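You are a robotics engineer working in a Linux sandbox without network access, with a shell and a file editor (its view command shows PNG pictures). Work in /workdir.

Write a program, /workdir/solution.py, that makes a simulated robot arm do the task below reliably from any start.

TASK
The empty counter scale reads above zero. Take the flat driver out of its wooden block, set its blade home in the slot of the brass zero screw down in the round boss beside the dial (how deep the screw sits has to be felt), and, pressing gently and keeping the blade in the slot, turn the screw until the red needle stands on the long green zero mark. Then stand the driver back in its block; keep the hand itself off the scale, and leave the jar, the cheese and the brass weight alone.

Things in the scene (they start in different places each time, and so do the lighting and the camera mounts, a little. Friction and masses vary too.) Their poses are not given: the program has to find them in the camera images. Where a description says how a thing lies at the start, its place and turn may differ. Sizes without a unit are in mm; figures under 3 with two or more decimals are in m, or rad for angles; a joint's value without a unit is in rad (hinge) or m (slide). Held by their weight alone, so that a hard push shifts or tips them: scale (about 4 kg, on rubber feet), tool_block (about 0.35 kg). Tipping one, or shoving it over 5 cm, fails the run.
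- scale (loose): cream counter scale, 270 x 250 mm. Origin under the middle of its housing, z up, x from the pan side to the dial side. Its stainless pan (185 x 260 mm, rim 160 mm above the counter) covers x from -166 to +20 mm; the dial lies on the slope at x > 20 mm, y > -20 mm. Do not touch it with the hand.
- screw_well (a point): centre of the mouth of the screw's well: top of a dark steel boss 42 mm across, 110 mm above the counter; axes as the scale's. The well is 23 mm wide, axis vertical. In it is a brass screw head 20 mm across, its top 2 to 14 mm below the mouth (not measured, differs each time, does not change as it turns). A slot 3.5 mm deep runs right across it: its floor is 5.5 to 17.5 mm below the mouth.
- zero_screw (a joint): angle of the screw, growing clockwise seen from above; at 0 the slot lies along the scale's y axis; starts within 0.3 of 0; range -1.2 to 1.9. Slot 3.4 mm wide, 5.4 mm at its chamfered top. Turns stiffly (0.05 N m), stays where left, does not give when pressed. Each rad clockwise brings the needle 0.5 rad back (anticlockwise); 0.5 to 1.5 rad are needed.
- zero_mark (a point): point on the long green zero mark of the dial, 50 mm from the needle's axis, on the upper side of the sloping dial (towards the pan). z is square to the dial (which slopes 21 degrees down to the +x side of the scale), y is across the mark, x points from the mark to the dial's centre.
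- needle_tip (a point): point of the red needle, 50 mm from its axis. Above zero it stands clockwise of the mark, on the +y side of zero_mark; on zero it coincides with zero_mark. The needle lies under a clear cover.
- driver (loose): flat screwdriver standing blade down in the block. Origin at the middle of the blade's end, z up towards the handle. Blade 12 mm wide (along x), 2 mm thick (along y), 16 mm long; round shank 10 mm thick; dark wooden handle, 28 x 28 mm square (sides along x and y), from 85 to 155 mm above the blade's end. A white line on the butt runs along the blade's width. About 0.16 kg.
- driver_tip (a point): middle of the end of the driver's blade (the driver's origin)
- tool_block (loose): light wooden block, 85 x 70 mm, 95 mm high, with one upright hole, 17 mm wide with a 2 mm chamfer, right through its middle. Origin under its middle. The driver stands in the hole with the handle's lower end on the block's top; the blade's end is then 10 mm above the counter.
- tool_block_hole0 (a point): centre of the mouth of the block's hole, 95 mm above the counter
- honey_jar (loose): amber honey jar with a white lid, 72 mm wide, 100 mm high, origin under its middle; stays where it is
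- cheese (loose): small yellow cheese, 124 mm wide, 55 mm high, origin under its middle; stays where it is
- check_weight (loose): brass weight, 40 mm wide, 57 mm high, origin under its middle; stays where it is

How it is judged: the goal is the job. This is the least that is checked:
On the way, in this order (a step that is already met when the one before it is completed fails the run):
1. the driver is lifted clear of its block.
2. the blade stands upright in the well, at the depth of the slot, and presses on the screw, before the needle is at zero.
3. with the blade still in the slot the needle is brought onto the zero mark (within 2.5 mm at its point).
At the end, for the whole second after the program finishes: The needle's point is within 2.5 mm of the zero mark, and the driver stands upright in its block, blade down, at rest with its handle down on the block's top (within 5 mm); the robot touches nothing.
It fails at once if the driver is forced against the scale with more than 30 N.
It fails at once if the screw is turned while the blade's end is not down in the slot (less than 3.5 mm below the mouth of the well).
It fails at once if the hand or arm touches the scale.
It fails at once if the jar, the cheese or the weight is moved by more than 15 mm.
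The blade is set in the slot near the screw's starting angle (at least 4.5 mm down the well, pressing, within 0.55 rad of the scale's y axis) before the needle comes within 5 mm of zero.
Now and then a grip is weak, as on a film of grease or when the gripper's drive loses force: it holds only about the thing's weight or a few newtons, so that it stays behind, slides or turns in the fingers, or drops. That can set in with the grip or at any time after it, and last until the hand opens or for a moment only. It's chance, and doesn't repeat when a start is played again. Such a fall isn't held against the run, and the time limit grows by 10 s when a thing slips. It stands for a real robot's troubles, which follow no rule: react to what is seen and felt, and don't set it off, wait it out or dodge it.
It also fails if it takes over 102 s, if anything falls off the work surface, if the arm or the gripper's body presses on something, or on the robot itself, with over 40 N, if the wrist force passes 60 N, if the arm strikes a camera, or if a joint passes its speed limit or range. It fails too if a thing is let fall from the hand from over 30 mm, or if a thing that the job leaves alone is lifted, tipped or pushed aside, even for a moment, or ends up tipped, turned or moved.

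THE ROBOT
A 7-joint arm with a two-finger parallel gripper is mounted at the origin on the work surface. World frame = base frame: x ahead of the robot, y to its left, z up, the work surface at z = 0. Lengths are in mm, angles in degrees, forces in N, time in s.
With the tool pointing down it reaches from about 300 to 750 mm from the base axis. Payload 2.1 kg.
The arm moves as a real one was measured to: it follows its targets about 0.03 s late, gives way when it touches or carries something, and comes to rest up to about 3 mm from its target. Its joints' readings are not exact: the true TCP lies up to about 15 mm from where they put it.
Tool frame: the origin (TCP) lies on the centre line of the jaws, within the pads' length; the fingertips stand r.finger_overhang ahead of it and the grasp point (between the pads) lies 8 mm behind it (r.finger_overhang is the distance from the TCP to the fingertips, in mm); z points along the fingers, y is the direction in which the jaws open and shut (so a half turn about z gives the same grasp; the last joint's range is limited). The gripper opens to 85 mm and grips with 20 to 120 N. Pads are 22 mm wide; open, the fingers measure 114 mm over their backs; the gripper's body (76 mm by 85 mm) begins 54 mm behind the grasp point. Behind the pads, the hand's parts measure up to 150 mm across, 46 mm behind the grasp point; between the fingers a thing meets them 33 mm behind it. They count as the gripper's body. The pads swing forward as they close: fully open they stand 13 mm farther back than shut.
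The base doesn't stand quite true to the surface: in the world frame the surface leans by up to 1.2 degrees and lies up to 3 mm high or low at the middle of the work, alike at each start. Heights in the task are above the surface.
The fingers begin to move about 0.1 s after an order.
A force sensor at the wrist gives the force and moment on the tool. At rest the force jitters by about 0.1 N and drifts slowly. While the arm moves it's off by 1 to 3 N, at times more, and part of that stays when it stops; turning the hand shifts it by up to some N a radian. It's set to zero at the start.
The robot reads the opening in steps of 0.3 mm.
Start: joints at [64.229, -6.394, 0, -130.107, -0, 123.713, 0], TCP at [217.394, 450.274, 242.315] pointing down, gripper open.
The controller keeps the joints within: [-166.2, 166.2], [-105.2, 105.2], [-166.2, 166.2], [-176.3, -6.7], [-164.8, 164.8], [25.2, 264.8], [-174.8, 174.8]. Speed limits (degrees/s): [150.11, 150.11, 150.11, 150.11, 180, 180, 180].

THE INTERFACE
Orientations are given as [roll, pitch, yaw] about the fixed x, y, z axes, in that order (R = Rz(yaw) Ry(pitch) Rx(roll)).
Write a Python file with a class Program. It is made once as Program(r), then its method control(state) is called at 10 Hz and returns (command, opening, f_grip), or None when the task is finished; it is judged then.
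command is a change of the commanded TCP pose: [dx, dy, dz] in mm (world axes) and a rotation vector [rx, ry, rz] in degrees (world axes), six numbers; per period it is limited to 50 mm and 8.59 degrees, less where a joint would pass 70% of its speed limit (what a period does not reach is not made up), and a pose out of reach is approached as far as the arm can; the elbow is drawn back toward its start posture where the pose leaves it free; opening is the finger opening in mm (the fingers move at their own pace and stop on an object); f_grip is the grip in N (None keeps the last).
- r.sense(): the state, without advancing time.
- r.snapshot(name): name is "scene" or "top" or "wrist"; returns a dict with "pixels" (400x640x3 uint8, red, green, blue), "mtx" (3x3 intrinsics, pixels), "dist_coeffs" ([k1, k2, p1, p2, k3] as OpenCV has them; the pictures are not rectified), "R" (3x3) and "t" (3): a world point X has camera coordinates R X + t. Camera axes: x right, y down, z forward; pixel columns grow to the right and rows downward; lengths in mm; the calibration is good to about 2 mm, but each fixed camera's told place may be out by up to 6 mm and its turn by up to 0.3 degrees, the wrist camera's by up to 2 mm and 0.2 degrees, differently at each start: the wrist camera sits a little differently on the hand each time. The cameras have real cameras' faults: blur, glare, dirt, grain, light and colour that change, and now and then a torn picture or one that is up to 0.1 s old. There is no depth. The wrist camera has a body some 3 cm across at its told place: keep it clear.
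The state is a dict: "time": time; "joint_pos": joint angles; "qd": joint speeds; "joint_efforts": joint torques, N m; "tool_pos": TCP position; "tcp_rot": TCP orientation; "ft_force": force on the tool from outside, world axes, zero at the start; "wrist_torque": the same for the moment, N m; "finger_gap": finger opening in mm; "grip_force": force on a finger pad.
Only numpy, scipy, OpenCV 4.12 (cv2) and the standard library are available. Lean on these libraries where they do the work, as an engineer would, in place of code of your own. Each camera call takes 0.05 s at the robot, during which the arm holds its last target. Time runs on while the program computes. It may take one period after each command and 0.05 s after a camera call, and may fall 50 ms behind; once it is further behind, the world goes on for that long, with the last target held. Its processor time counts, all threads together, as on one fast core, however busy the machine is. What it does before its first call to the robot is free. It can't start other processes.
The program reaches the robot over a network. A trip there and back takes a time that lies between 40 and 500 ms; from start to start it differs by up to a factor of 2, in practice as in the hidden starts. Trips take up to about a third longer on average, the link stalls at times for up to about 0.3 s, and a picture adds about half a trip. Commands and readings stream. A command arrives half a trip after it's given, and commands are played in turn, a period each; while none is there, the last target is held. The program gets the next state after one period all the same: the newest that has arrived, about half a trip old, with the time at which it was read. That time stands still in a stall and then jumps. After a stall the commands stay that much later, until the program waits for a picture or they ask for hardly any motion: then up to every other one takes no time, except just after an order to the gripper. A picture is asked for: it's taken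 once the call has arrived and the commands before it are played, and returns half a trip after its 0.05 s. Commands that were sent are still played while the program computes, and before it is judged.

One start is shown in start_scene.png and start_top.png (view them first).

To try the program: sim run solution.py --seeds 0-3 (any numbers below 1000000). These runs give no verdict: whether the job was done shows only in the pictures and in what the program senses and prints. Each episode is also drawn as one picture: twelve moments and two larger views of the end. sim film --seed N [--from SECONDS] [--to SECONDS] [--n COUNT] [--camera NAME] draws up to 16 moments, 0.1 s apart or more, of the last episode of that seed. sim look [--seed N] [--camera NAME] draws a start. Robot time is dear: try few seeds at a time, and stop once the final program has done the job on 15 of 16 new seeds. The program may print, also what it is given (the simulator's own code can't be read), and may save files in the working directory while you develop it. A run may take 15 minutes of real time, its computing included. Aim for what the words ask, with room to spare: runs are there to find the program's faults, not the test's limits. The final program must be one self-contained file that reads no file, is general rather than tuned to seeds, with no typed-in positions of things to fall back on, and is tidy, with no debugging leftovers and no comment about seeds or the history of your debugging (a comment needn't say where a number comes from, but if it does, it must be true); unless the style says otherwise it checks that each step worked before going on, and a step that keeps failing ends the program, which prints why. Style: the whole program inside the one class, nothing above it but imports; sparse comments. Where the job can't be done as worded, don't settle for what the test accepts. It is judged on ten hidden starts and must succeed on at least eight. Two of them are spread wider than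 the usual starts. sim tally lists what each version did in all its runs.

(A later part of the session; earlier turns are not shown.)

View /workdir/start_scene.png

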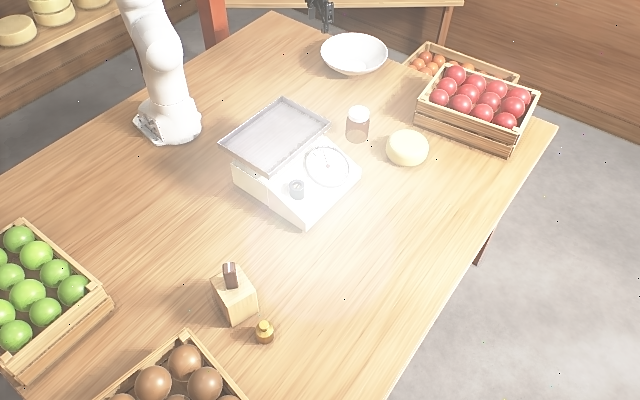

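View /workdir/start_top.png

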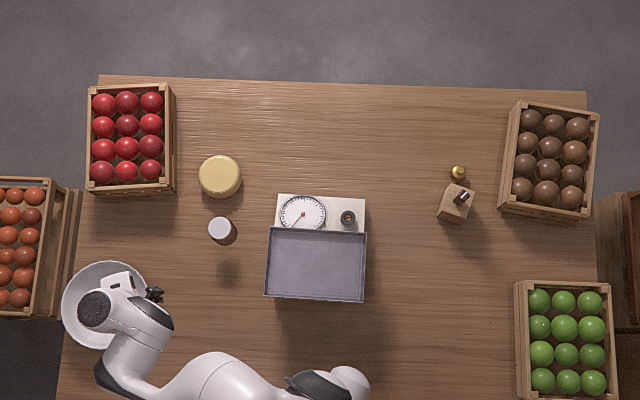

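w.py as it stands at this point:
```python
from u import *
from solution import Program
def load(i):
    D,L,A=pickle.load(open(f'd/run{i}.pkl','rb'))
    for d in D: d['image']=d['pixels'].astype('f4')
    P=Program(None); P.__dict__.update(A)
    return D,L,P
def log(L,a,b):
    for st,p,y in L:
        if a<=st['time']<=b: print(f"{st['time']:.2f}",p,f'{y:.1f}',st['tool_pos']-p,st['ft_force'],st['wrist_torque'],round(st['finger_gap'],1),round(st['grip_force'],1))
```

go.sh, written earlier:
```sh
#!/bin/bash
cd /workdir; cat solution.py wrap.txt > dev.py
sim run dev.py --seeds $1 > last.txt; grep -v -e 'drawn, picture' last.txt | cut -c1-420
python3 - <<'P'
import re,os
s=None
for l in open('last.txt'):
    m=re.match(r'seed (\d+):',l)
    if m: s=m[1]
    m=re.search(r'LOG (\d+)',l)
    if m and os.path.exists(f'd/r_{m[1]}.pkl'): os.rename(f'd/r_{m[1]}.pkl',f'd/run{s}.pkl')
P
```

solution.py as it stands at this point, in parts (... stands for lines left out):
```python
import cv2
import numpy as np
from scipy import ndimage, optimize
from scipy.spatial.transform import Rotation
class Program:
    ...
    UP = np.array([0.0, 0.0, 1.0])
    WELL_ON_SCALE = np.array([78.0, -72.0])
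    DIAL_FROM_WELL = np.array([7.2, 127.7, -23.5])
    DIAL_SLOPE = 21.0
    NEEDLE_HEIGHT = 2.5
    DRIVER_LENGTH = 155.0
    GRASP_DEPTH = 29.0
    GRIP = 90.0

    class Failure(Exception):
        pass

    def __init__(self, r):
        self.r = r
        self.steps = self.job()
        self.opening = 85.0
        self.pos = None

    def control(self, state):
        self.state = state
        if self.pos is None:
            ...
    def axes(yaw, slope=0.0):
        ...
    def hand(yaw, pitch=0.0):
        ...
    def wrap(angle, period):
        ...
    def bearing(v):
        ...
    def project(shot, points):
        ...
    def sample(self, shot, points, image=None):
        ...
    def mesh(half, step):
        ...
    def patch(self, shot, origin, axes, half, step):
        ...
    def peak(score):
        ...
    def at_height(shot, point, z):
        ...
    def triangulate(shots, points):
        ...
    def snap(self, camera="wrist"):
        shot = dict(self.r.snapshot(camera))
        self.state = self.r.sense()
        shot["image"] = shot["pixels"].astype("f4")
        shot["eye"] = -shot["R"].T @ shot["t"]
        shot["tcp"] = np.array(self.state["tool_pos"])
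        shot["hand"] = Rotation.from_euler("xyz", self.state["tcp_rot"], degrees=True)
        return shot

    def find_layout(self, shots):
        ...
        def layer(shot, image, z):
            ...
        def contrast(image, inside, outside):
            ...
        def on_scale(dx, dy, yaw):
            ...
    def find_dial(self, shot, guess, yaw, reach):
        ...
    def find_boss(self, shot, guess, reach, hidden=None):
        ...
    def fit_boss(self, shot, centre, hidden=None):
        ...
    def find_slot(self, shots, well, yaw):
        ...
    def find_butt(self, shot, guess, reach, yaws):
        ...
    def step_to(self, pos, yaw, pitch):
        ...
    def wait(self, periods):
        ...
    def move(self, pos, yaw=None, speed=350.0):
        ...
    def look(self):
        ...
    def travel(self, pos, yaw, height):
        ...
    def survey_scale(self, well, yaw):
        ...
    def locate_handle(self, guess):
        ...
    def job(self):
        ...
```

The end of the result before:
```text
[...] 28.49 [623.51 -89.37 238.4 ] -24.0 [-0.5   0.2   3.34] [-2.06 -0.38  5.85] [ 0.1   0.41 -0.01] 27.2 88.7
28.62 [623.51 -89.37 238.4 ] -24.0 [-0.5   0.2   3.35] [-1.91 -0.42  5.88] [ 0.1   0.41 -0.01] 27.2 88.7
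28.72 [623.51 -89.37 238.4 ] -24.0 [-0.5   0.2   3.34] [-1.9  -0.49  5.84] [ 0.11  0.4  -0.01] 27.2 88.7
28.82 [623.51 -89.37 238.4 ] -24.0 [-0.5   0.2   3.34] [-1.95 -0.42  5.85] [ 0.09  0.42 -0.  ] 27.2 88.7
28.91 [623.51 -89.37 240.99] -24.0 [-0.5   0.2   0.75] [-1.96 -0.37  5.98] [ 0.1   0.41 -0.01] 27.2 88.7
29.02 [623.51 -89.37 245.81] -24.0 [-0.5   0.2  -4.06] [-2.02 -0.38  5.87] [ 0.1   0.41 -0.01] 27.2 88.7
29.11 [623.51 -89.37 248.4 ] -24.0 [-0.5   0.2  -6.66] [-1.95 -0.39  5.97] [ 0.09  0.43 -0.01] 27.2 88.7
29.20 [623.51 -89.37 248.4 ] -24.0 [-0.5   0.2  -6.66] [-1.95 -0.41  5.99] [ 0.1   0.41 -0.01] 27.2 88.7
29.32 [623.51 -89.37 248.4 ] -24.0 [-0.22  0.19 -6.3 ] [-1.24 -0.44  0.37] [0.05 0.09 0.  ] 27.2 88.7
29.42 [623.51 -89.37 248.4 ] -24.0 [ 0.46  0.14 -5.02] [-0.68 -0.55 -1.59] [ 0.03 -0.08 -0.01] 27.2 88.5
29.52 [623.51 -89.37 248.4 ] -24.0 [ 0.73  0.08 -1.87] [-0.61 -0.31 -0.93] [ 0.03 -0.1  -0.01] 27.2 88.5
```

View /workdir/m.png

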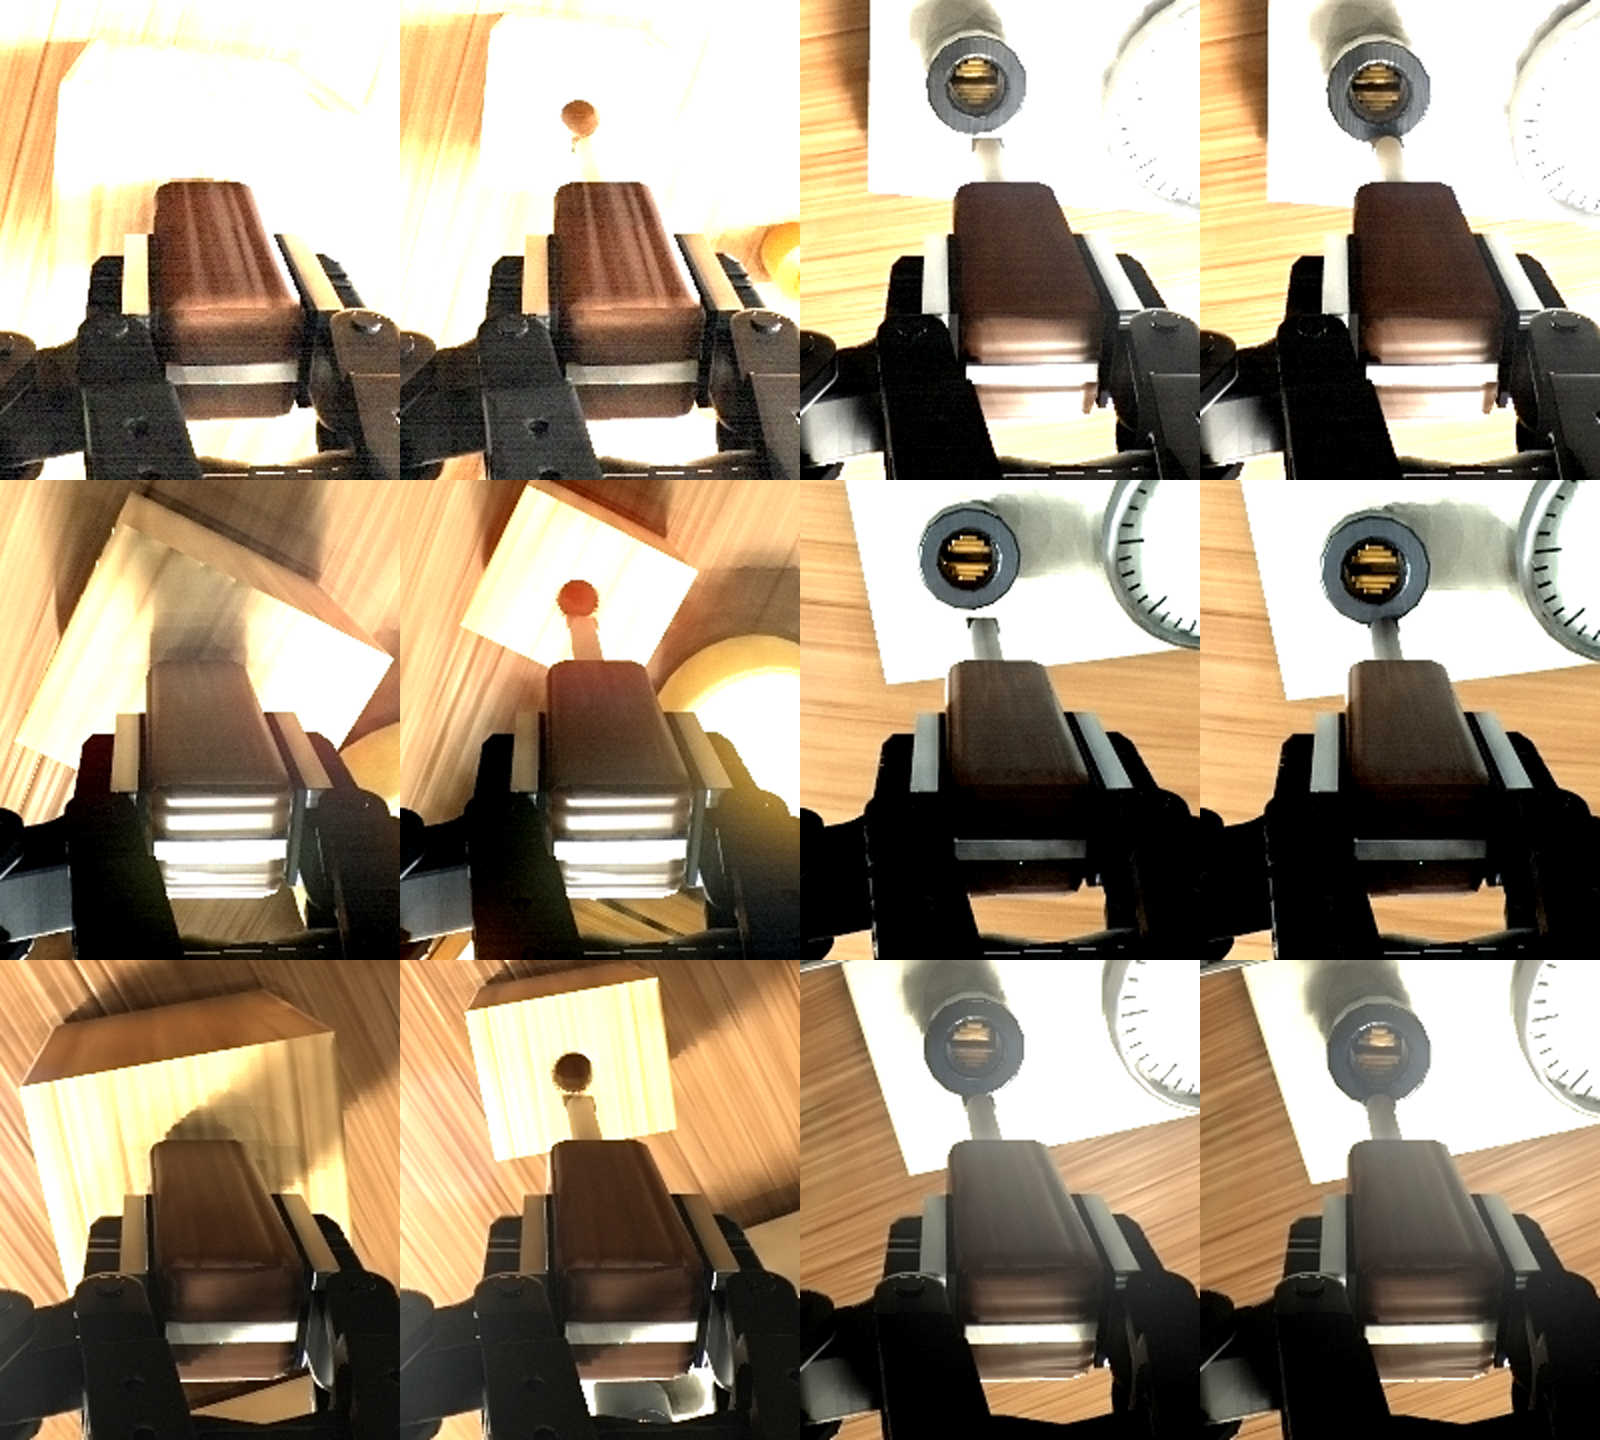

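```bash
cd /workdir; python3 -c "
from w import *
I=[]
for i in range(3):
  D,L,P=load(i)
  for d in D[-4:]:
    ax=d['hand'].as_matrix().T
    I+=[P.patch(d,d['tcp']+126*ax[2],ax,25,.125)]
  d=D[-3];ax=d['hand'].as_matrix().T
  z=np.arange(30,55,.5);y=np.arange(-9,9.1,1)
  pr=P.sample(d,d['tcp']-14*ax[0]+z[:,None,None]*ax[2]+y[:,None]*ax[1]).mean((1,2)); print(z[np.diff(pr).argmax()])
  t=D[-5]['st']['time']
  if i==1: log(L,t-1.5,t+2.5)
grid([i.astype('u1') for i in I],4)
"
```

View /workdir/m.png

```text
32.0
33.5
16.03 [ 540.28 -306.02  141.72] -67.5 [ 0.03  1.06 -0.63] [-2.54  1.39 -0.19] [ 0.01 -0.08 -0.04] 47.9 0.0
16.06 [ 540.28 -306.02  141.72] -67.5 [ 0.03  1.06 -0.63] [-2.34  1.39 -0.22] [ 0.02 -0.09 -0.03] 47.9 0.0
16.16 [ 540.28 -306.02  141.72] -67.5 [ 0.04  1.07 -0.63] [-2.42  1.45 -0.2 ] [ 0.01 -0.09 -0.04] 47.9 0.0
16.34 [ 540.28 -306.02  141.72] -67.5 [ 0.64  1.06 -0.14] [ 0.97  2.06 -0.74] [ 0.57 -1.29 -0.07] 27.2 90.0
16.44 [ 540.28 -306.02  141.72] -67.5 [0.73 1.18 0.16] [-1.22  1.75 -1.1 ] [ 0.16 -0.6  -0.04] 27.2 88.1
16.56 [ 540.28 -306.02  141.72] -67.5 [ 0.52  1.28 -0.12] [-1.79  1.59  0.46] [ 0.09 -0.33 -0.04] 27.2 88.5
16.67 [ 540.28 -306.02  141.72] -67.5 [ 0.52  1.27 -0.13] [-1.87  1.59  0.59] [ 0.08 -0.3  -0.04] 27.2 88.5
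16.74 [ 540.28 -306.02  141.72] -67.5 [ 0.52  1.27 -0.13] [-1.86  1.66  0.79] [ 0.09 -0.29 -0.05] 27.2 88.5
16.84 [ 540.28 -306.02  143.74] -67.5 [ 0.52  1.27 -2.15] [-2.    1.63  0.77] [ 0.1  -0.26 -0.03] 27.2 88.5
17.59 [ 540.28 -306.02  149.36] -67.5 [ 0.53  1.25 -7.78] [-2.16  1.79  1.07] [ 0.14 -0.21 -0.04] 27.2 88.5
17.68 [ 540.28 -306.02  157.94] -67.5 [  0.53   1.25 -16.36] [-2.3   1.79  1.08] [ 0.15 -0.21 -0.04] 27.2 88.5
17.75 [ 540.28 -306.02  168.81] -67.5 [  0.53   1.25 -27.23] [-2.11  1.72  1.16] [ 0.15 -0.2  -0.04] 27.2 88.5
17.85 [ 540.28 -306.02  181.32] -67.5 [  0.53   1.25 -39.74] [-2.16  1.82  1.14] [ 0.13 -0.21 -0.03] 27.2 88.5
17.95 [ 540.28 -306.02  194.81] -67.5 [  0.58   1.23 -53.13] [-2.11  1.76 -1.34] [ 0.1  -0.23 -0.04] 27.2 88.4
18.12 [ 540.28 -306.02  208.63] -67.5 [  0.83   0.7  -60.66] [-2.24  1.31 -2.35] [ 0.01 -0.11 -0.04] 27.2 88.3
18.23 [ 540.28 -306.02  222.12] -67.5 [  0.82   0.57 -63.08] [-2.52  1.25 -1.51] [ 0.   -0.1  -0.04] 27.2 88.3
18.32 [ 540.28 -306.02  234.63] -67.5 [  0.71   0.77 -62.92] [-2.11  1.76 -1.31] [ 0.01 -0.11 -0.04] 27.2 88.3
18.42 [ 540.28 -306.02  245.49] -67.5 [  0.69   0.86 -62.37] [-2.28  1.3  -1.71] [ 0.02 -0.09 -0.05] 27.2 88.3
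18.50 [ 540.28 -306.02  254.07] -67.5 [  0.71   0.84 -60.47] [-2.54  1.62  0.35] [ 0.   -0.09 -0.04] 27.2 88.3
18.59 [ 540.28 -306.02  259.7 ] -67.5 [  0.44   0.94 -58.67] [-2.51  1.86 -2.16] [ 0.03 -0.08 -0.04] 27.2 88.3
18.70 [ 540.28 -306.02  261.72] -67.5 [  0.95   0.63 -49.74] [-2.04  1.12 -2.53] [ 0.02 -0.11 -0.03] 27.2 88.3
18.82 [ 540.28 -306.02  261.72] -67.5 [  1.06   0.7  -31.17] [-2.37  1.02 -0.95] [ 0.01 -0.11 -0.05] 27.2 88.3
18.92 [ 540.28 -306.02  261.72] -67.5 [  0.33   1.07 -18.24] [-2.38  1.4  -0.47] [ 0.01 -0.09 -0.04] 27.2 88.3
19.00 [ 540.28 -306.02  261.72] -67.5 [  0.31   1.04 -11.51] [-2.5   1.68 -1.46] [ 0.02 -0.09 -0.04] 27.2 88.3
19.11 [ 540.28 -306.02  264.95] -67.5 [ 0.73  0.83 -8.59] [-2.27  1.34 -1.71] [ 0.01 -0.11 -0.04] 27.2 88.3
19.81 [ 540.28 -306.02  273.27] -67.5 [  0.27   1.07 -12.49] [-2.17  1.2  -1.54] [ 0.02 -0.1  -0.03] 27.2 88.3
19.93 [ 540.28 -306.02  284.66] -67.5 [  0.27   1.07 -23.87] [-2.19  1.32 -1.75] [ 0.02 -0.1  -0.04] 27.2 88.3
34.0
```

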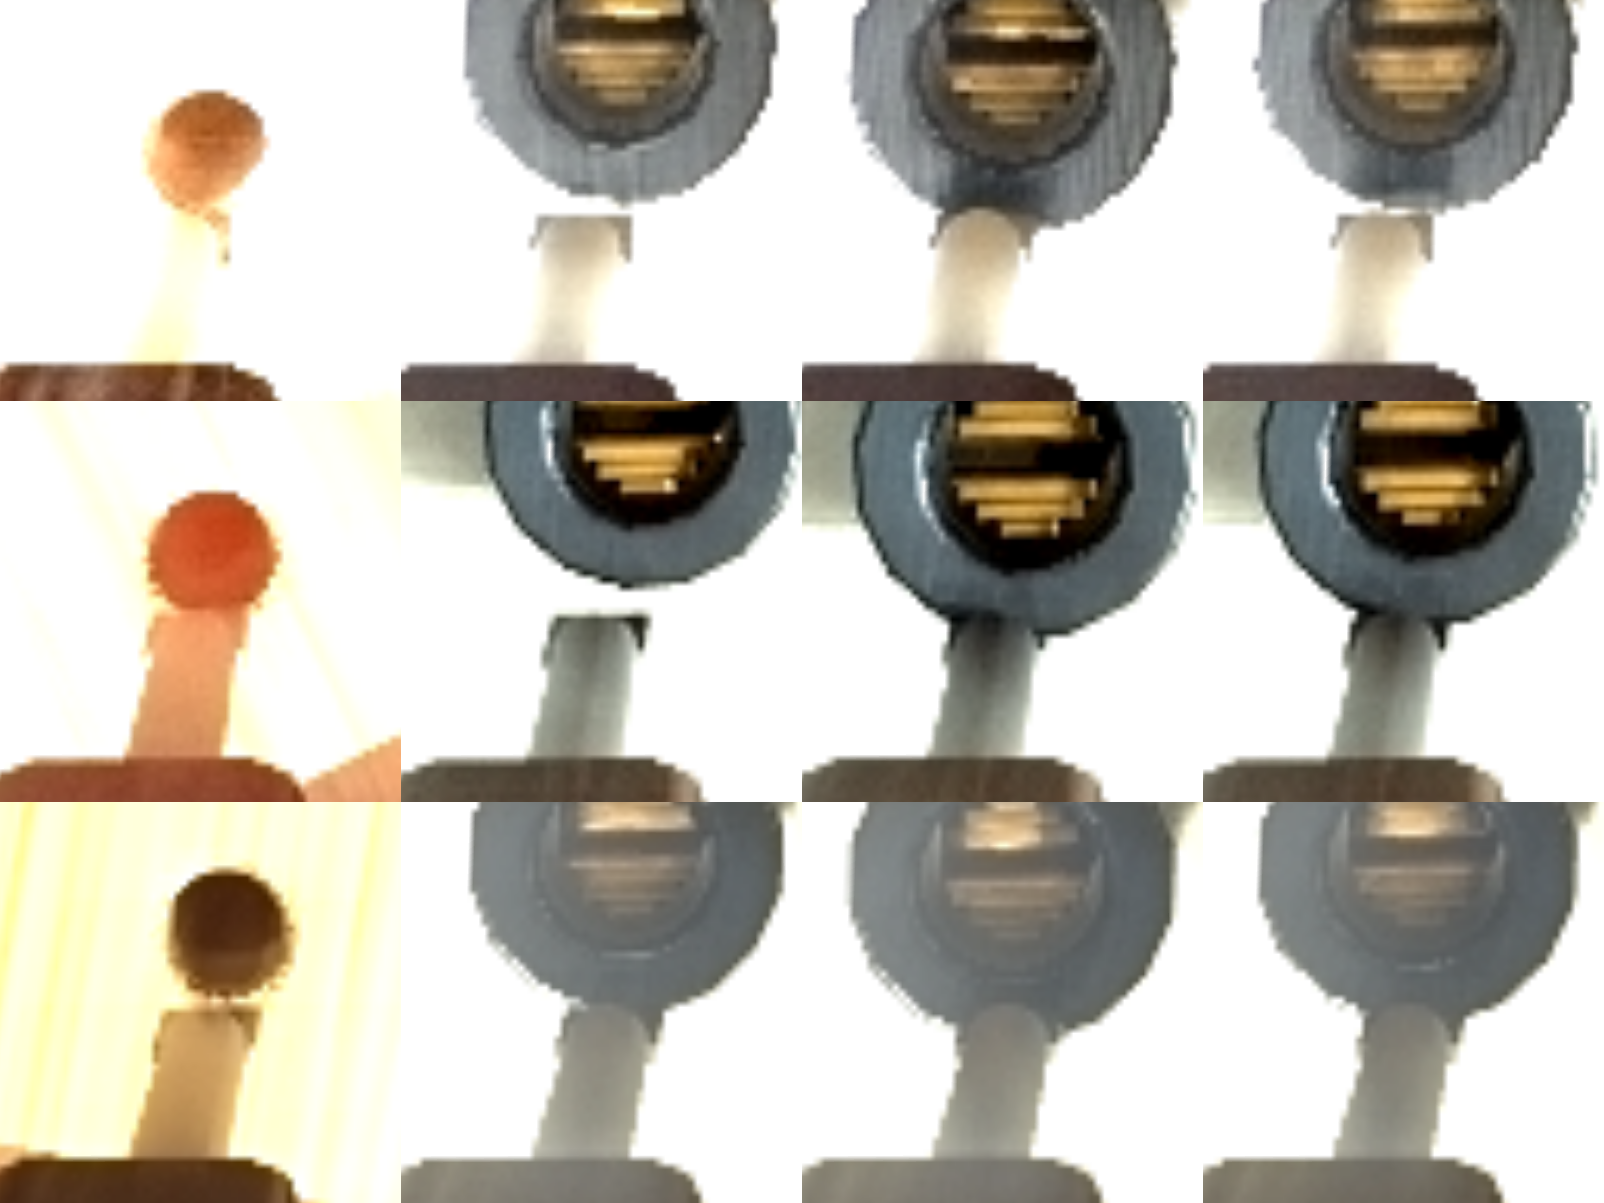

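```bash
cd /workdir; python3 - <<'E'
s=open('solution.py').read()
s=s.replace('''    class Failure(Exception):
        pass
''','''    class Failure(Exception):
        pass

    class Slip(Exception):
        pass
''').replace('''        self.pos = None

''','''        self.pos = self.mount = None
        self.holding = False

''')
s=s.replace('''        shot["tcp"] = np.array(self.state["tool_pos"])
        shot["hand"] = Rotation.from_euler("xyz", self.state["tcp_rot"], degrees=True)
        return shot
''','''        if camera == "wrist":
            if self.mount is None:
                tool = Rotation.from_euler("xyz", self.state["tcp_rot"], degrees=True).as_matrix()
                self.mount = shot["R"] @ tool, (shot["eye"] - self.state["tool_pos"]) @ tool
            shot["tool"] = self.mount[0].T @ shot["R"]
            shot["tcp"] = shot["eye"] - self.mount[1] @ shot["tool"]
        return shot
''')
s=s[:s.index("    # Motion")]+'''    def find_hole(self, shot, guess):
        image = np.log(self.patch(shot, guess, np.eye(3), 14 + 14, 0.5)[..., 1] + 30)
        template = np.clip(np.hypot(*self.mesh(14, 0.5)) - 8.5, 0, 1).astype("f4")
        cell, quality = self.peak(cv2.matchTemplate(image, template, cv2.TM_CCOEFF_NORMED))
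        return guess + np.r_[0.5 * cell, 0], quality

    def find_shoulder(self, shot):
        """How far ahead of the TCP the held handle seems to end."""
        z, y = np.meshgrid(np.arange(12, 85, 0.5), np.arange(-10.0, 10.1, 1.0), indexing="ij")
        points = shot["tcp"] + np.dstack([np.full_like(z, -14), y, z]) @ shot["tool"]
        profile = np.sqrt(self.sample(shot, points)[..., :2].mean(2) + 5).mean(1)
        return z[ndimage.gaussian_filter1d(profile, 2, order=1, mode="nearest").argmax(), 0]

    def find_tip(self, shot, guess, reach):
        """The blade's end in the tool frame, at the guessed length, and the match's quality."""
        step = 0.25
        grey = self.patch(shot, shot["tcp"] + guess @ shot["tool"], shot["tool"], 10 + reach, step).min(2)
        dark = np.sqrt(np.maximum(np.percentile(grey, 80) - grey, 0) + 4).astype("f4")
        u, v = self.mesh(10, step)
        sight = guess - self.mount[1]
        template = ((u > -1) & (abs(v - u * sight[1] / sight[0]) < 5.6)).astype("f4")[12:-12].copy()
        score = cv2.matchTemplate(dark[12:-12], template, cv2.TM_CCOEFF_NORMED)
        score[:, abs(self.mesh(reach, step)[1][0]) > 5] = -1
        cell, quality = self.peak(score)
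        return guess + np.r_[step * cell, 0], quality

    def read_needle(self, shot):
        """The needle's angle clockwise of zero and the dial's centre; None for what is not seen."""
        centre, turn, strength = self.find_dial(shot, self.dial, self.scale_yaw, 7)
        if strength < 0.2 or abs(turn) > 2.5:
            return None, None
        ex, ey, normal = self.axes(self.scale_yaw, self.DIAL_SLOPE)
        redness = shot["image"][..., 0] - shot["image"][..., 1]
        along, across = np.arange(9.0, 42.0), np.arange(-4, 4.1, 0.25)

        def strip(angle):
            c, s = np.cos(np.radians(angle)), np.sin(np.radians(angle))
            points = along[:, None, None] * (s * ey - c * ex) + across[:, None] * (s * ex + c * ey)
            red = self.sample(shot, centre + self.NEEDLE_HEIGHT * normal + points, redness)
            return np.maximum(red - np.median(red, axis=1, keepdims=True), 0)

        angles = np.arange(-24.0, 56.0, 2.0)
        angle = angles[np.argmax([strip(a)[:, 10:-10].sum() for a in angles])]
        for _ in range(2):
            red = strip(angle) ** 2
            weight = red.sum(1)
            seen = weight > max(150, 0.15 * np.percentile(weight, 75))
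            if seen.sum() < 12:
                return None, centre
            offset = red[seen] @ across / weight[seen]
            # The line is only loosely tied to the axis: glare can eat one side of the needle.
            fit = optimize.least_squares(lambda p: np.r_[p[0] * along[seen] + p[1] - offset, 0.4 * p[1]],
                                         [0, 0], loss="soft_l1", f_scale=0.3)
            angle += np.degrees(fit.x[0])
        return angle + turn, centre

    def green_at_zero(self, shot, centre, yaw):
        """Whether the greenest of the ticks near the top of the dial is the one taken for zero."""
        ex, ey, _ = self.axes(yaw, self.DIAL_SLOPE)
        angles = np.radians(np.arange(-20.0, 20.1))[:, None, None]
        colour = self.sample(shot, centre + np.arange(46.0, 55.0)[:, None] * (np.sin(angles) * ey - np.cos(angles) * ex))
        green = ndimage.uniform_filter1d((colour[..., 1] - colour[..., 0]).mean(1), 3)
        return abs(np.degrees(angles.flat[green.argmax()])) < 4

    # Motion

    def step_to(self, pos, yaw, pitch):
        if self.holding and self.state["finger_gap"] < 20:
            self.holding = False
            raise self.Slip("the driver left the fingers")
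        rot = self.hand(yaw, pitch)
        command = np.r_[pos - self.pos, (rot * self.rot.inv()).as_rotvec(degrees=True)]
        self.pos, self.yaw, self.pitch, self.rot = np.array(pos, float), yaw, pitch, rot
        return command

    def nudge(self, offset):
        return self.step_to(self.pos + offset, self.yaw, self.pitch)

    def wait(self, periods):
        for _ in range(periods):
            yield self.nudge(0)

    def move(self, pos, yaw=None, pitch=None, speed=400.0, point=(0, 0, 0), turn_rate=75.0):
        """Carries a point of the tool frame along a straight line to pos."""
        start = np.r_[self.pos + self.rot.apply(point), self.yaw, self.pitch]
        span = np.r_[pos, self.yaw if yaw is None else yaw, self.pitch if pitch is None else pitch] - start
        length = np.linalg.norm(span[:3])
        seconds = max(1.5 * length / speed, np.sqrt(length / 200), 1.5 * np.linalg.norm(span[3:]) / turn_rate, 0.2)
        for s in np.linspace(0, 1, int(np.ceil(seconds * 10)) + 1)[1:]:
            at = start + span * s * s * (3 - 2 * s)
            yield self.step_to(at[:3] - self.hand(at[3], at[4]).apply(point), at[3], at[4])

    def travel(self, pos, yaw, height):
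        """Goes to pos without bringing the TCP below height on the way."""
        def above(p):
            return np.r_[p[:2] * min(1, self.HIGH_REACH / np.hypot(*p[:2])) if height > 280 else p[:2], height]

        if self.pos[2] < height - 10:
            yield from self.move(above(self.pos))
        if pos[2] < height - 10:
            yield from self.move(above(pos), yaw, 0.0)
        yield from self.move(pos, yaw, 0.0)

    def arrive(self):
        for _ in range(12):
            if np.linalg.norm(self.state["tool_pos"] - self.pos) < 2.2 and max(abs(self.state["qd"])) < 2:
                break
            yield self.nudge(0)

    def look(self):
        """A wrist picture taken at rest."""
        yield from self.wait(3)
        return self.snap()

    def tip_now(self):
        return self.state["tool_pos"] + Rotation.from_euler("xyz", self.state["tcp_rot"], degrees=True).apply(self.tip)

    def tip_target(self):
        return self.pos + self.rot.apply(self.tip)

    def descend(self, floor, speed=10.0, lead=4.5, force=2.5):
        """Lowers the tip until it is stopped (True) or reaches floor. The target's lead bounds the force."""
        base = self.state["ft_force"][2]
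        for _ in range(80):
            height = self.tip_now()[2]
            if self.state["ft_force"][2] - base > force:
                return True
            if height < floor + 1:
                return False
            room = self.tip_target()[2] - max(height - lead, floor - 2)
            yield self.nudge(-np.clip(room, 0, speed / 10) * self.UP)
        return True

    def hold_pressed(self):
        yield self.nudge((self.tip_now()[2] - self.PRESS - self.tip_target()[2]) * self.UP)

    # The job

    def survey_scale(self, well, yaw):
        shots = []
        for offset in (35, 90):
            yield from self.travel(well + offset * self.axes(yaw)[1] + 100 * self.UP, yaw + 90, 210)
            shots.append((yield from self.look()))
        for reach in (22, 5, 3):
            bosses = [self.find_boss(s, well, reach) for s in shots]
            well, miss = self.triangulate(shots, [b[0] for b in bosses])
            self.dial = self.find_dial(shots[1], well + self.DIAL_FROM_WELL @ self.axes(yaw), yaw, reach)[0]
            yaw = self.bearing(self.dial - well) - self.bearing(self.DIAL_FROM_WELL)
        self.well, self.scale_yaw = well, yaw
        self.slot_yaw = self.find_slot(shots, well, yaw)
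        self.needle = self.read_needle(shots[1])[0]
        green = self.green_at_zero(shots[1], self.dial, yaw)
        print("survey", well, miss, [b[1:] for b in bosses], yaw, self.slot_yaw - yaw, self.needle, self.read_needle(shots[0])[0], green)  # DBG
        return miss < 3 and abs(well[2] - 110) < 25 and self.needle is not None and green

    def locate_handle(self, guess, line=None):
        """The butt's centre and the yaw that puts the jaws along the blade, or None."""
        butt = guess
        if line is None:
            yaw = 90 * np.sign(guess[1])
            yield from self.travel(guess + 45 * self.axes(yaw)[0] + 55 * self.UP, yaw, 220)
            butt, line, quality = self.find_butt((yield from self.look()), guess, 30, np.arange(0, 180, 8.0))
            print("butt0", butt, line, quality)  # DBG
            if quality < 0.3:
                return None
        yaw = self.bearing(butt) + self.wrap(line + 90 - self.bearing(butt), 180)
        shots = []
        for offset in (55, 0):
            yield from self.move(butt + offset * self.axes(yaw)[0] + 38 * self.UP, yaw, 0.0)
            shots.append((yield from self.look()))
        for reach, turns in ((12, np.arange(-10, 11, 2.5)), (3, np.arange(-3, 3.1, 0.5))):
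            fits = [self.find_butt(s, butt, reach, line + turns) for s in shots]
            butt, miss = self.triangulate(shots, [f[0] for f in fits])
            line = np.mean([f[1] for f in fits])
        print("butt", butt, miss, [f[1:] for f in fits])  # DBG
        if miss > 3 or abs(butt[2] - 165) > 22 or min(f[2] for f in fits) < 0.3:
            return None
        return butt, yaw + self.wrap(line + 90 - yaw, 180)

    def pick(self, butt, yaw):
        self.hole, self.block_yaw = butt - 70 * self.UP, yaw
        self.tip = np.array([0, 0, self.DRIVER_LENGTH - self.GRASP_DEPTH])
        self.opening = 48.0
        yield from self.move(butt + 22 * self.UP, yaw)
        yield from self.move(butt - self.GRASP_DEPTH * self.UP, speed=120)
        yield from self.arrive()
        self.opening = 0.0
        for _ in range(20):
            yield from self.wait(1)
            if self.state["finger_gap"] < 31 and self.state["grip_force"] > 10:
                break
        self.shoulder = self.find_shoulder((yield from self.look()))
        self.holding = True
        yield from self.move(self.pos + 25 * self.UP)
        self.check_grip((yield from self.look()))

    def check_grip(self, shot):
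        shoulder = self.find_shoulder(shot)
        print("shoulder", self.state["time"], shoulder, self.shoulder)  # DBG
        if abs(shoulder - self.shoulder) > 3:
            raise self.Slip("the driver moved in the fingers")

    def touch_mouth(self):
        """Rests the blade on the boss's far rim, so that one picture holds both at the same depth."""
        yaw = self.slot_yaw
        ex = self.axes(yaw)[0]
        hover = self.well + 26 * ex + 18 * self.UP
        if np.linalg.norm(self.tip_target() - hover) > 70:
            yield from self.travel(hover - self.hand(yaw).apply(self.tip), yaw, self.CARRY_HEIGHT)
        else:
            yield from self.move(hover, yaw, point=self.tip)
        shot = yield from self.look()
        self.check_grip(shot)
        self.tip, quality = self.find_tip(shot, self.tip, 8)
        centre, radius, share = self.find_boss(shot, self.well, 10)
        print("tip", self.tip, quality, centre - self.well, radius, share)  # DBG
        if quality < 0.5 or share < 0.4:
            return False
        yield from self.move(centre + 17 * ex + 7 * self.UP, point=self.tip)
        yield from self.arrive()
        if not (yield from self.descend(centre[2] - 9)):
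            raise self.Slip("the blade does not bear on the boss")
        yield from self.hold_pressed()
        shot = yield from self.look()
        tip = shot["tcp"] + self.tip @ shot["tool"]
        well, radius, share = self.fit_boss(shot, self.at_height(shot, centre, tip[2]), ex)
        print("mouth", self.state["time"], well - centre, radius, share, self.axes(yaw) @ (tip - well))  # DBG
        self.check_grip(shot)
        self.dial, self.well = self.dial + well - self.well, well
        self.lag = (self.tip_target() - tip) * [1, 1, 0]
        yield from self.move(self.tip_target() + (self.PRESS + 3) * self.UP, point=self.tip)
        return share > 0.4

    def probe(self, offset, start):
        """Depth below the mouth at which the blade stops, offset across the slot."""
        aim = self.well + offset * self.axes(self.yaw)[0] + self.lag
        yield from self.move(np.r_[self.tip_target()[:2], aim[2] - start], point=self.tip)
        yield from self.move(aim - start * self.UP, point=self.tip)
        yield from self.arrive()
        if not (yield from self.descend(self.well[2] - 22)):
            raise self.Slip("the blade does not bear on the screw")
        return self.well[2] - self.tip_now()[2]

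    def seat_blade(self):
        """Feels the top of the screw beside the slot, then the slot's floor 3.5 mm lower."""
        top = yield from self.probe(5.5, -3)
        self.lag = (self.tip_target() - self.tip_now()) * [1, 1, 0]
        print("top", self.state["time"], top, self.lag)  # DBG
        for offset in (0, -2, 2, -4, 4, 0):
            yield from self.probe(offset, top - 3)
            yield from self.hold_pressed()
            shot = yield from self.look()
            depth = self.well[2] - self.tip_now()[2]
            if depth > top + 0.5:
                yield from self.hold_pressed()
                for side in (1, -2, 1):
                    if depth < top + 2.8:
                        yield from self.move(self.pos + 1.2 * side * self.axes(self.yaw)[0])
                if depth < top + 2.8:
                    shot = yield from self.look()
                    depth = self.well[2] - self.tip_now()[2]
            print("slot", self.state["time"], offset, depth - top, self.axes(self.yaw) @ (self.tip_now() - self.well), self.state["ft_force"])  # DBG
            if depth > top + 5.5:
                raise self.Slip("the driver slid up in the fingers")
            if depth > max(top + 2.8, 4.8):
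                yield from self.hold_pressed()
                return shot
            top = min(top, depth)
        return None

    def turn_screw(self, shot):
        """Turns in stages, reading the needle after each. False if the needle does not follow."""
        floor, pivot = self.tip_now()[2], self.tip_target()
        reading, dial = self.read_needle(shot)
        print("needle", reading, self.needle)  # DBG
        for _ in range(10):
            if abs(self.needle) < 0.7:
                return True
            # The blade has some play in the slot; the screw only follows once that is taken up.
            side = np.sign(self.needle)
            turn = 2 * abs(self.needle)
            turn = side * (min(turn - 6, 32) if turn > 14 else turn)
            yaw = self.slot_yaw - turn - side * self.PLAY
            yield from self.move(pivot, yaw, point=self.tip, turn_rate=40)
            expected = self.needle - turn / 2
            for _ in range(2):
                reading, seen = self.read_needle((yield from self.look()))
                if reading is not None and abs(reading - expected) < 3:
                    break
            print("turn", self.state["time"], round(turn, 1), expected, reading, None if seen is None else seen - self.dial, self.tip_now() - pivot, self.state["ft_force"], self.state["wrist_torque"])  # DBG
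            if reading is None:
                reading = expected
            if abs(reading - expected) > 6:
                self.slot_yaw -= 2 * (self.needle - reading)
                self.needle = reading
                return False
            self.slot_yaw, self.needle = self.slot_yaw - turn, reading
            if abs(self.tip_now()[2] - floor) > 1.8:
                raise self.Slip("the blade's depth changed")
            if dial is not None and seen is not None:
                pivot = pivot + np.clip(seen - dial, -2, 2) * [1, 1, 0]
            dial = seen
        return False

    def withdraw(self):
        yield from self.move(self.tip_target(), self.slot_yaw, point=self.tip)
        yield from self.move(np.r_[self.tip_target()[:2], self.well[2] + 8], point=self.tip, speed=50)

    def zero_scale(self):
        for _ in range(3):
            if not (yield from self.touch_mouth()):
                continue
            shot = yield from self.seat_blade()
            if shot is not None:
                yield from self.turn_screw(shot)
            yield from self.withdraw()
            yield from self.move(self.well + 26 * self.axes(self.yaw)[0] + 18 * self.UP, point=self.tip)
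            shot = yield from self.look()
            reading = self.read_needle(shot)[0]
            print("after", self.state["time"], reading)  # DBG
            self.needle = self.needle if reading is None else reading
            self.check_grip(shot)
            if abs(self.needle) < self.NEEDLE_TOLERANCE:
                return
        raise self.Failure("the needle could not be brought to zero")

    def stow(self):
        yaw = self.block_yaw
        ex, ey, _ = self.axes(yaw)
        hover = self.hole + 22 * ey + 30 * self.UP
        yield from self.travel(hover - self.hand(yaw).apply(self.tip), yaw, self.CARRY_HEIGHT)
        shot = yield from self.look()
        hole, quality = self.find_hole(shot, self.hole)
        print("hole", self.state["time"], hole - self.hole, quality, self.find_tip(shot, self.tip, 20), self.tip, self.find_shoulder(shot))  # DBG
        if quality > 0.6:
            self.hole = hole
        for offset in (0, 3.5 * ex, -3.5 * ex, 3.5 * ey, -3.5 * ey):
            yield from self.move(self.hole + offset + 7 * self.UP, point=self.tip)
            yield from self.arrive()
            if not (yield from self.descend(self.hole[2] - 8, 20, 7, 4)):
                break
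            yield from self.move(np.r_[self.tip_target()[:2], self.hole[2] + 7], point=self.tip)
        else:
            raise self.Failure("the blade does not enter the block's hole")
        yield from self.move(self.hole - 76 * self.UP, point=self.tip, speed=90)
        yield from self.arrive()
        yield from self.descend(self.hole[2] - 100, 15)
        print("stowed", self.state["time"], self.tip_now() - self.hole, self.state["ft_force"])  # DBG
        yield self.nudge((self.tip_now()[2] - 0.5 - self.tip_target()[2]) * self.UP)
        self.holding, self.opening = False, 48.0
        for _ in range(20):
            yield from self.wait(1)
            if self.state["finger_gap"] > 42:
                break
        yield from self.move(np.r_[self.pos[:2], self.hole[2] + 108])
        shot = yield from self.look()
        print("end", self.find_butt(shot, self.hole + 70 * self.UP, 12, yaw + 90 + np.arange(-12, 13, 4.0)), self.hole)  # DBG

    def job(self):
        self.snap()
        well, yaw, handles = self.find_layout([self.snap("top"), self.snap("scene")])
        yield from self.survey_scale(well, yaw)
        grasp = yield from self.locate_handle(handles[0])
        yield from self.pick(*grasp)
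        yield from self.zero_scale()
        yield from self.stow()
'''
s=s.replace('''    GRIP = 90.0
''','''    GRIP = 90.0
    PRESS = 2.8
    PLAY = 6.5
    NEEDLE_TOLERANCE = 1.6
    CARRY_HEIGHT = 330.0
    HIGH_REACH = 700.0
''')
open('solution.py','w').write(s)
E
./go.sh 0-2
```

```text
seed 0: ran (55.06 s, 0.75 s of it while the program computed)
  peaks (forces smoothed over 0.04 s; joint_speed as a share of its limit): {'wrist_N': 7.61, 'joint_speed': 0.38}
  printed:
    survey [619.53 -15.39 117.1 ] 0.5298850975899957 [(19.99821990777298, 0.9411764705882353), (20.434688360383078, 0.7530864197530864)] -13.125114699264671 4.0 36.10951868945281 36.65102625469833 True
    butt0 [ 529.29 -290.82  165.  ] 16.0 0.39517087
    butt [ 529.03 -289.71  170.28] 0.3806632024753818 [(18.25, 0.53176284), (16.25, 0.46049094)]
    shoulder 17.9167 32.5 32.5
    shoulder 21.675 32.5 32.5
    tip [  2.44  -0.95 126.  ] 0.82077366 [-0.18 -2.06  0.  ] 20.403344907283284 0.9710144927536232
    mouth 25.3417 [-0.48  0.37  1.14] 20.361097734303826 0.98 [17.19 -0.58  0.  ]
    shoulder 25.3417 32.5 32.5
    top 28.9833 12.869917739239668 [ 0.66  0.26 -0.  ]
    slot 32.5333 0 3.8543743839071567 [  0.56   0.   -16.72] [ 0.78 -1.94  6.16]
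    needle 35.54183245055595 36.10951868945281
    turn 35.7667 32.0 20.109518689452813 23.500913383916533 [-1.49  0.92  0.64] [0.01 0.39 2.91] [ 0.92 -3.67  4.9 ] [-0.13  0.06  0.02]
    turn 37.7667 32.0 7.500913383916533 7.652210414253363 [-0.66  1.62  0.39] [ 0.04 -0.34  2.89] [ 0.1  -5.41  4.89] [-0.45 -0.01  0.01]
    turn 39.0917 9.3 3.0 2.872242914450095 [-0.23  1.69  0.23] [-0.5  -0.7   2.89] [-1.29 -5.64  5.41] [-0.72  0.41  0.02]
    turn 40.2167 5.7 0.0 0.5691558037631558 [-0.35  1.76  0.28] [-0.77 -0.66  2.88] [-1.75 -5.79  5.78] [-0.78  0.53  0.02]
    after 42.5917 None
    shoulder 42.5917 32.5 32.5
    hole 45.975 [ 2.52 -0.8   0.  ] 0.83342326 (array([  4.52,  -0.83, 126.  ]), 0.71291536) [  2.44  -0.95 126.  ] 32.5
    stowed 51.3667 [ -0.33   1.46 -85.34] [ 0.21 -3.53  2.19]
    end (array([ 529.55, -288.43,  170.28]), 17.25, 0.42445686) [ 531.54 -290.51  100.28]
    Done: the needle is on zero and the driver is back in its block.
    LOG 261082
seed 1: ran (20.18 s, 0.65 s of it while the program computed)
  peaks (forces smoothed over 0.04 s; joint_speed as a share of its limit): {'wrist_N': 3.95, 'joint_speed': 0.41}
  printed:
    survey [543.51 -13.16 111.99] 0.4309455546811345 [(20.86604968863005, 0.9857142857142858), (20.84980339274595, 0.7866666666666666)] 13.516115409356928 -7.0 24.559892583332207 24.3903089255865 True
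    butt0 [ 541.29 -306.46  165.  ] 24.0 0.65430874
    butt [ 540.27 -305.98  170.78] 0.15503823818051488 [(22.75, 0.74141836), (22.25, 0.4088529)]
    shoulder 18.7083 34.0 45.5
    Traceback (most recent call last):
      File "/workdir/dev.py", line 625, in control
        try: c=super().control(st)
               ~~~~~~~~~~~~~~~^^^^
      File "/workdir/dev.py", line 44, in control
        return next(self.steps), self.opening, self.GRIP
               ~~~~^^^^^^^^^^^^
      File "/workdir/dev.py", line 607, in job
        yield from self.pick(*grasp)
      File "/workdir/dev.py", line 438, in pick
        self.check_grip((yield from self.look()))
        ~~~~~~~~~~~~~~~^^^^^^^^^^^^^^^^^^^^^^^^^^
      File "/workdir/dev.py", line 444, in check_grip
        raise self.Slip("the driver moved in the fingers")
    program.Program.Slip: the driver moved in the fingers
    
    LOG 261081
seed 2: ran (20.64 s, 0.72 s of it while the program computed)
  peaks (forces smoothed over 0.04 s; joint_speed as a share of its limit): {'wrist_N': 3.59, 'joint_speed': 0.37}
  printed:
    survey [608.08 -82.39 115.17] 0.41270985474480015 [(20.347790795704014, 0.7941176470588235), (20.67089810581849, 0.6951219512195121)] -11.012253624937514 -13.0 20.506794836457125 20.532547980883134 True
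    butt0 [ 537.5  -273.11  165.  ] 152.0 0.75126296
    butt [ 538.75 -272.32  168.55] 0.3037118577794501 [(149.5, 0.8558283), (150.5, 0.7922693)]
    shoulder 19.225 47.0 34.0
    Traceback (most recent call last):
      File "/workdir/dev.py", line 625, in control
        try: c=super().control(st)
               ~~~~~~~~~~~~~~~^^^^
      File "/workdir/dev.py", line 44, in control
        return next(self.steps), self.opening, self.GRIP
               ~~~~^^^^^^^^^^^^
      File "/workdir/dev.py", line 607, in job
        yield from self.pick(*grasp)
      File "/workdir/dev.py", line 438, in pick
        self.check_grip((yield from self.look()))
        ~~~~~~~~~~~~~~~^^^^^^^^^^^^^^^^^^^^^^^^^^
      File "/workdir/dev.py", line 444, in check_grip
        raise self.Slip("the driver moved in the fingers")
    program.Program.Slip: the driver moved in the fingers
    
    LOG 261078
3 run
```

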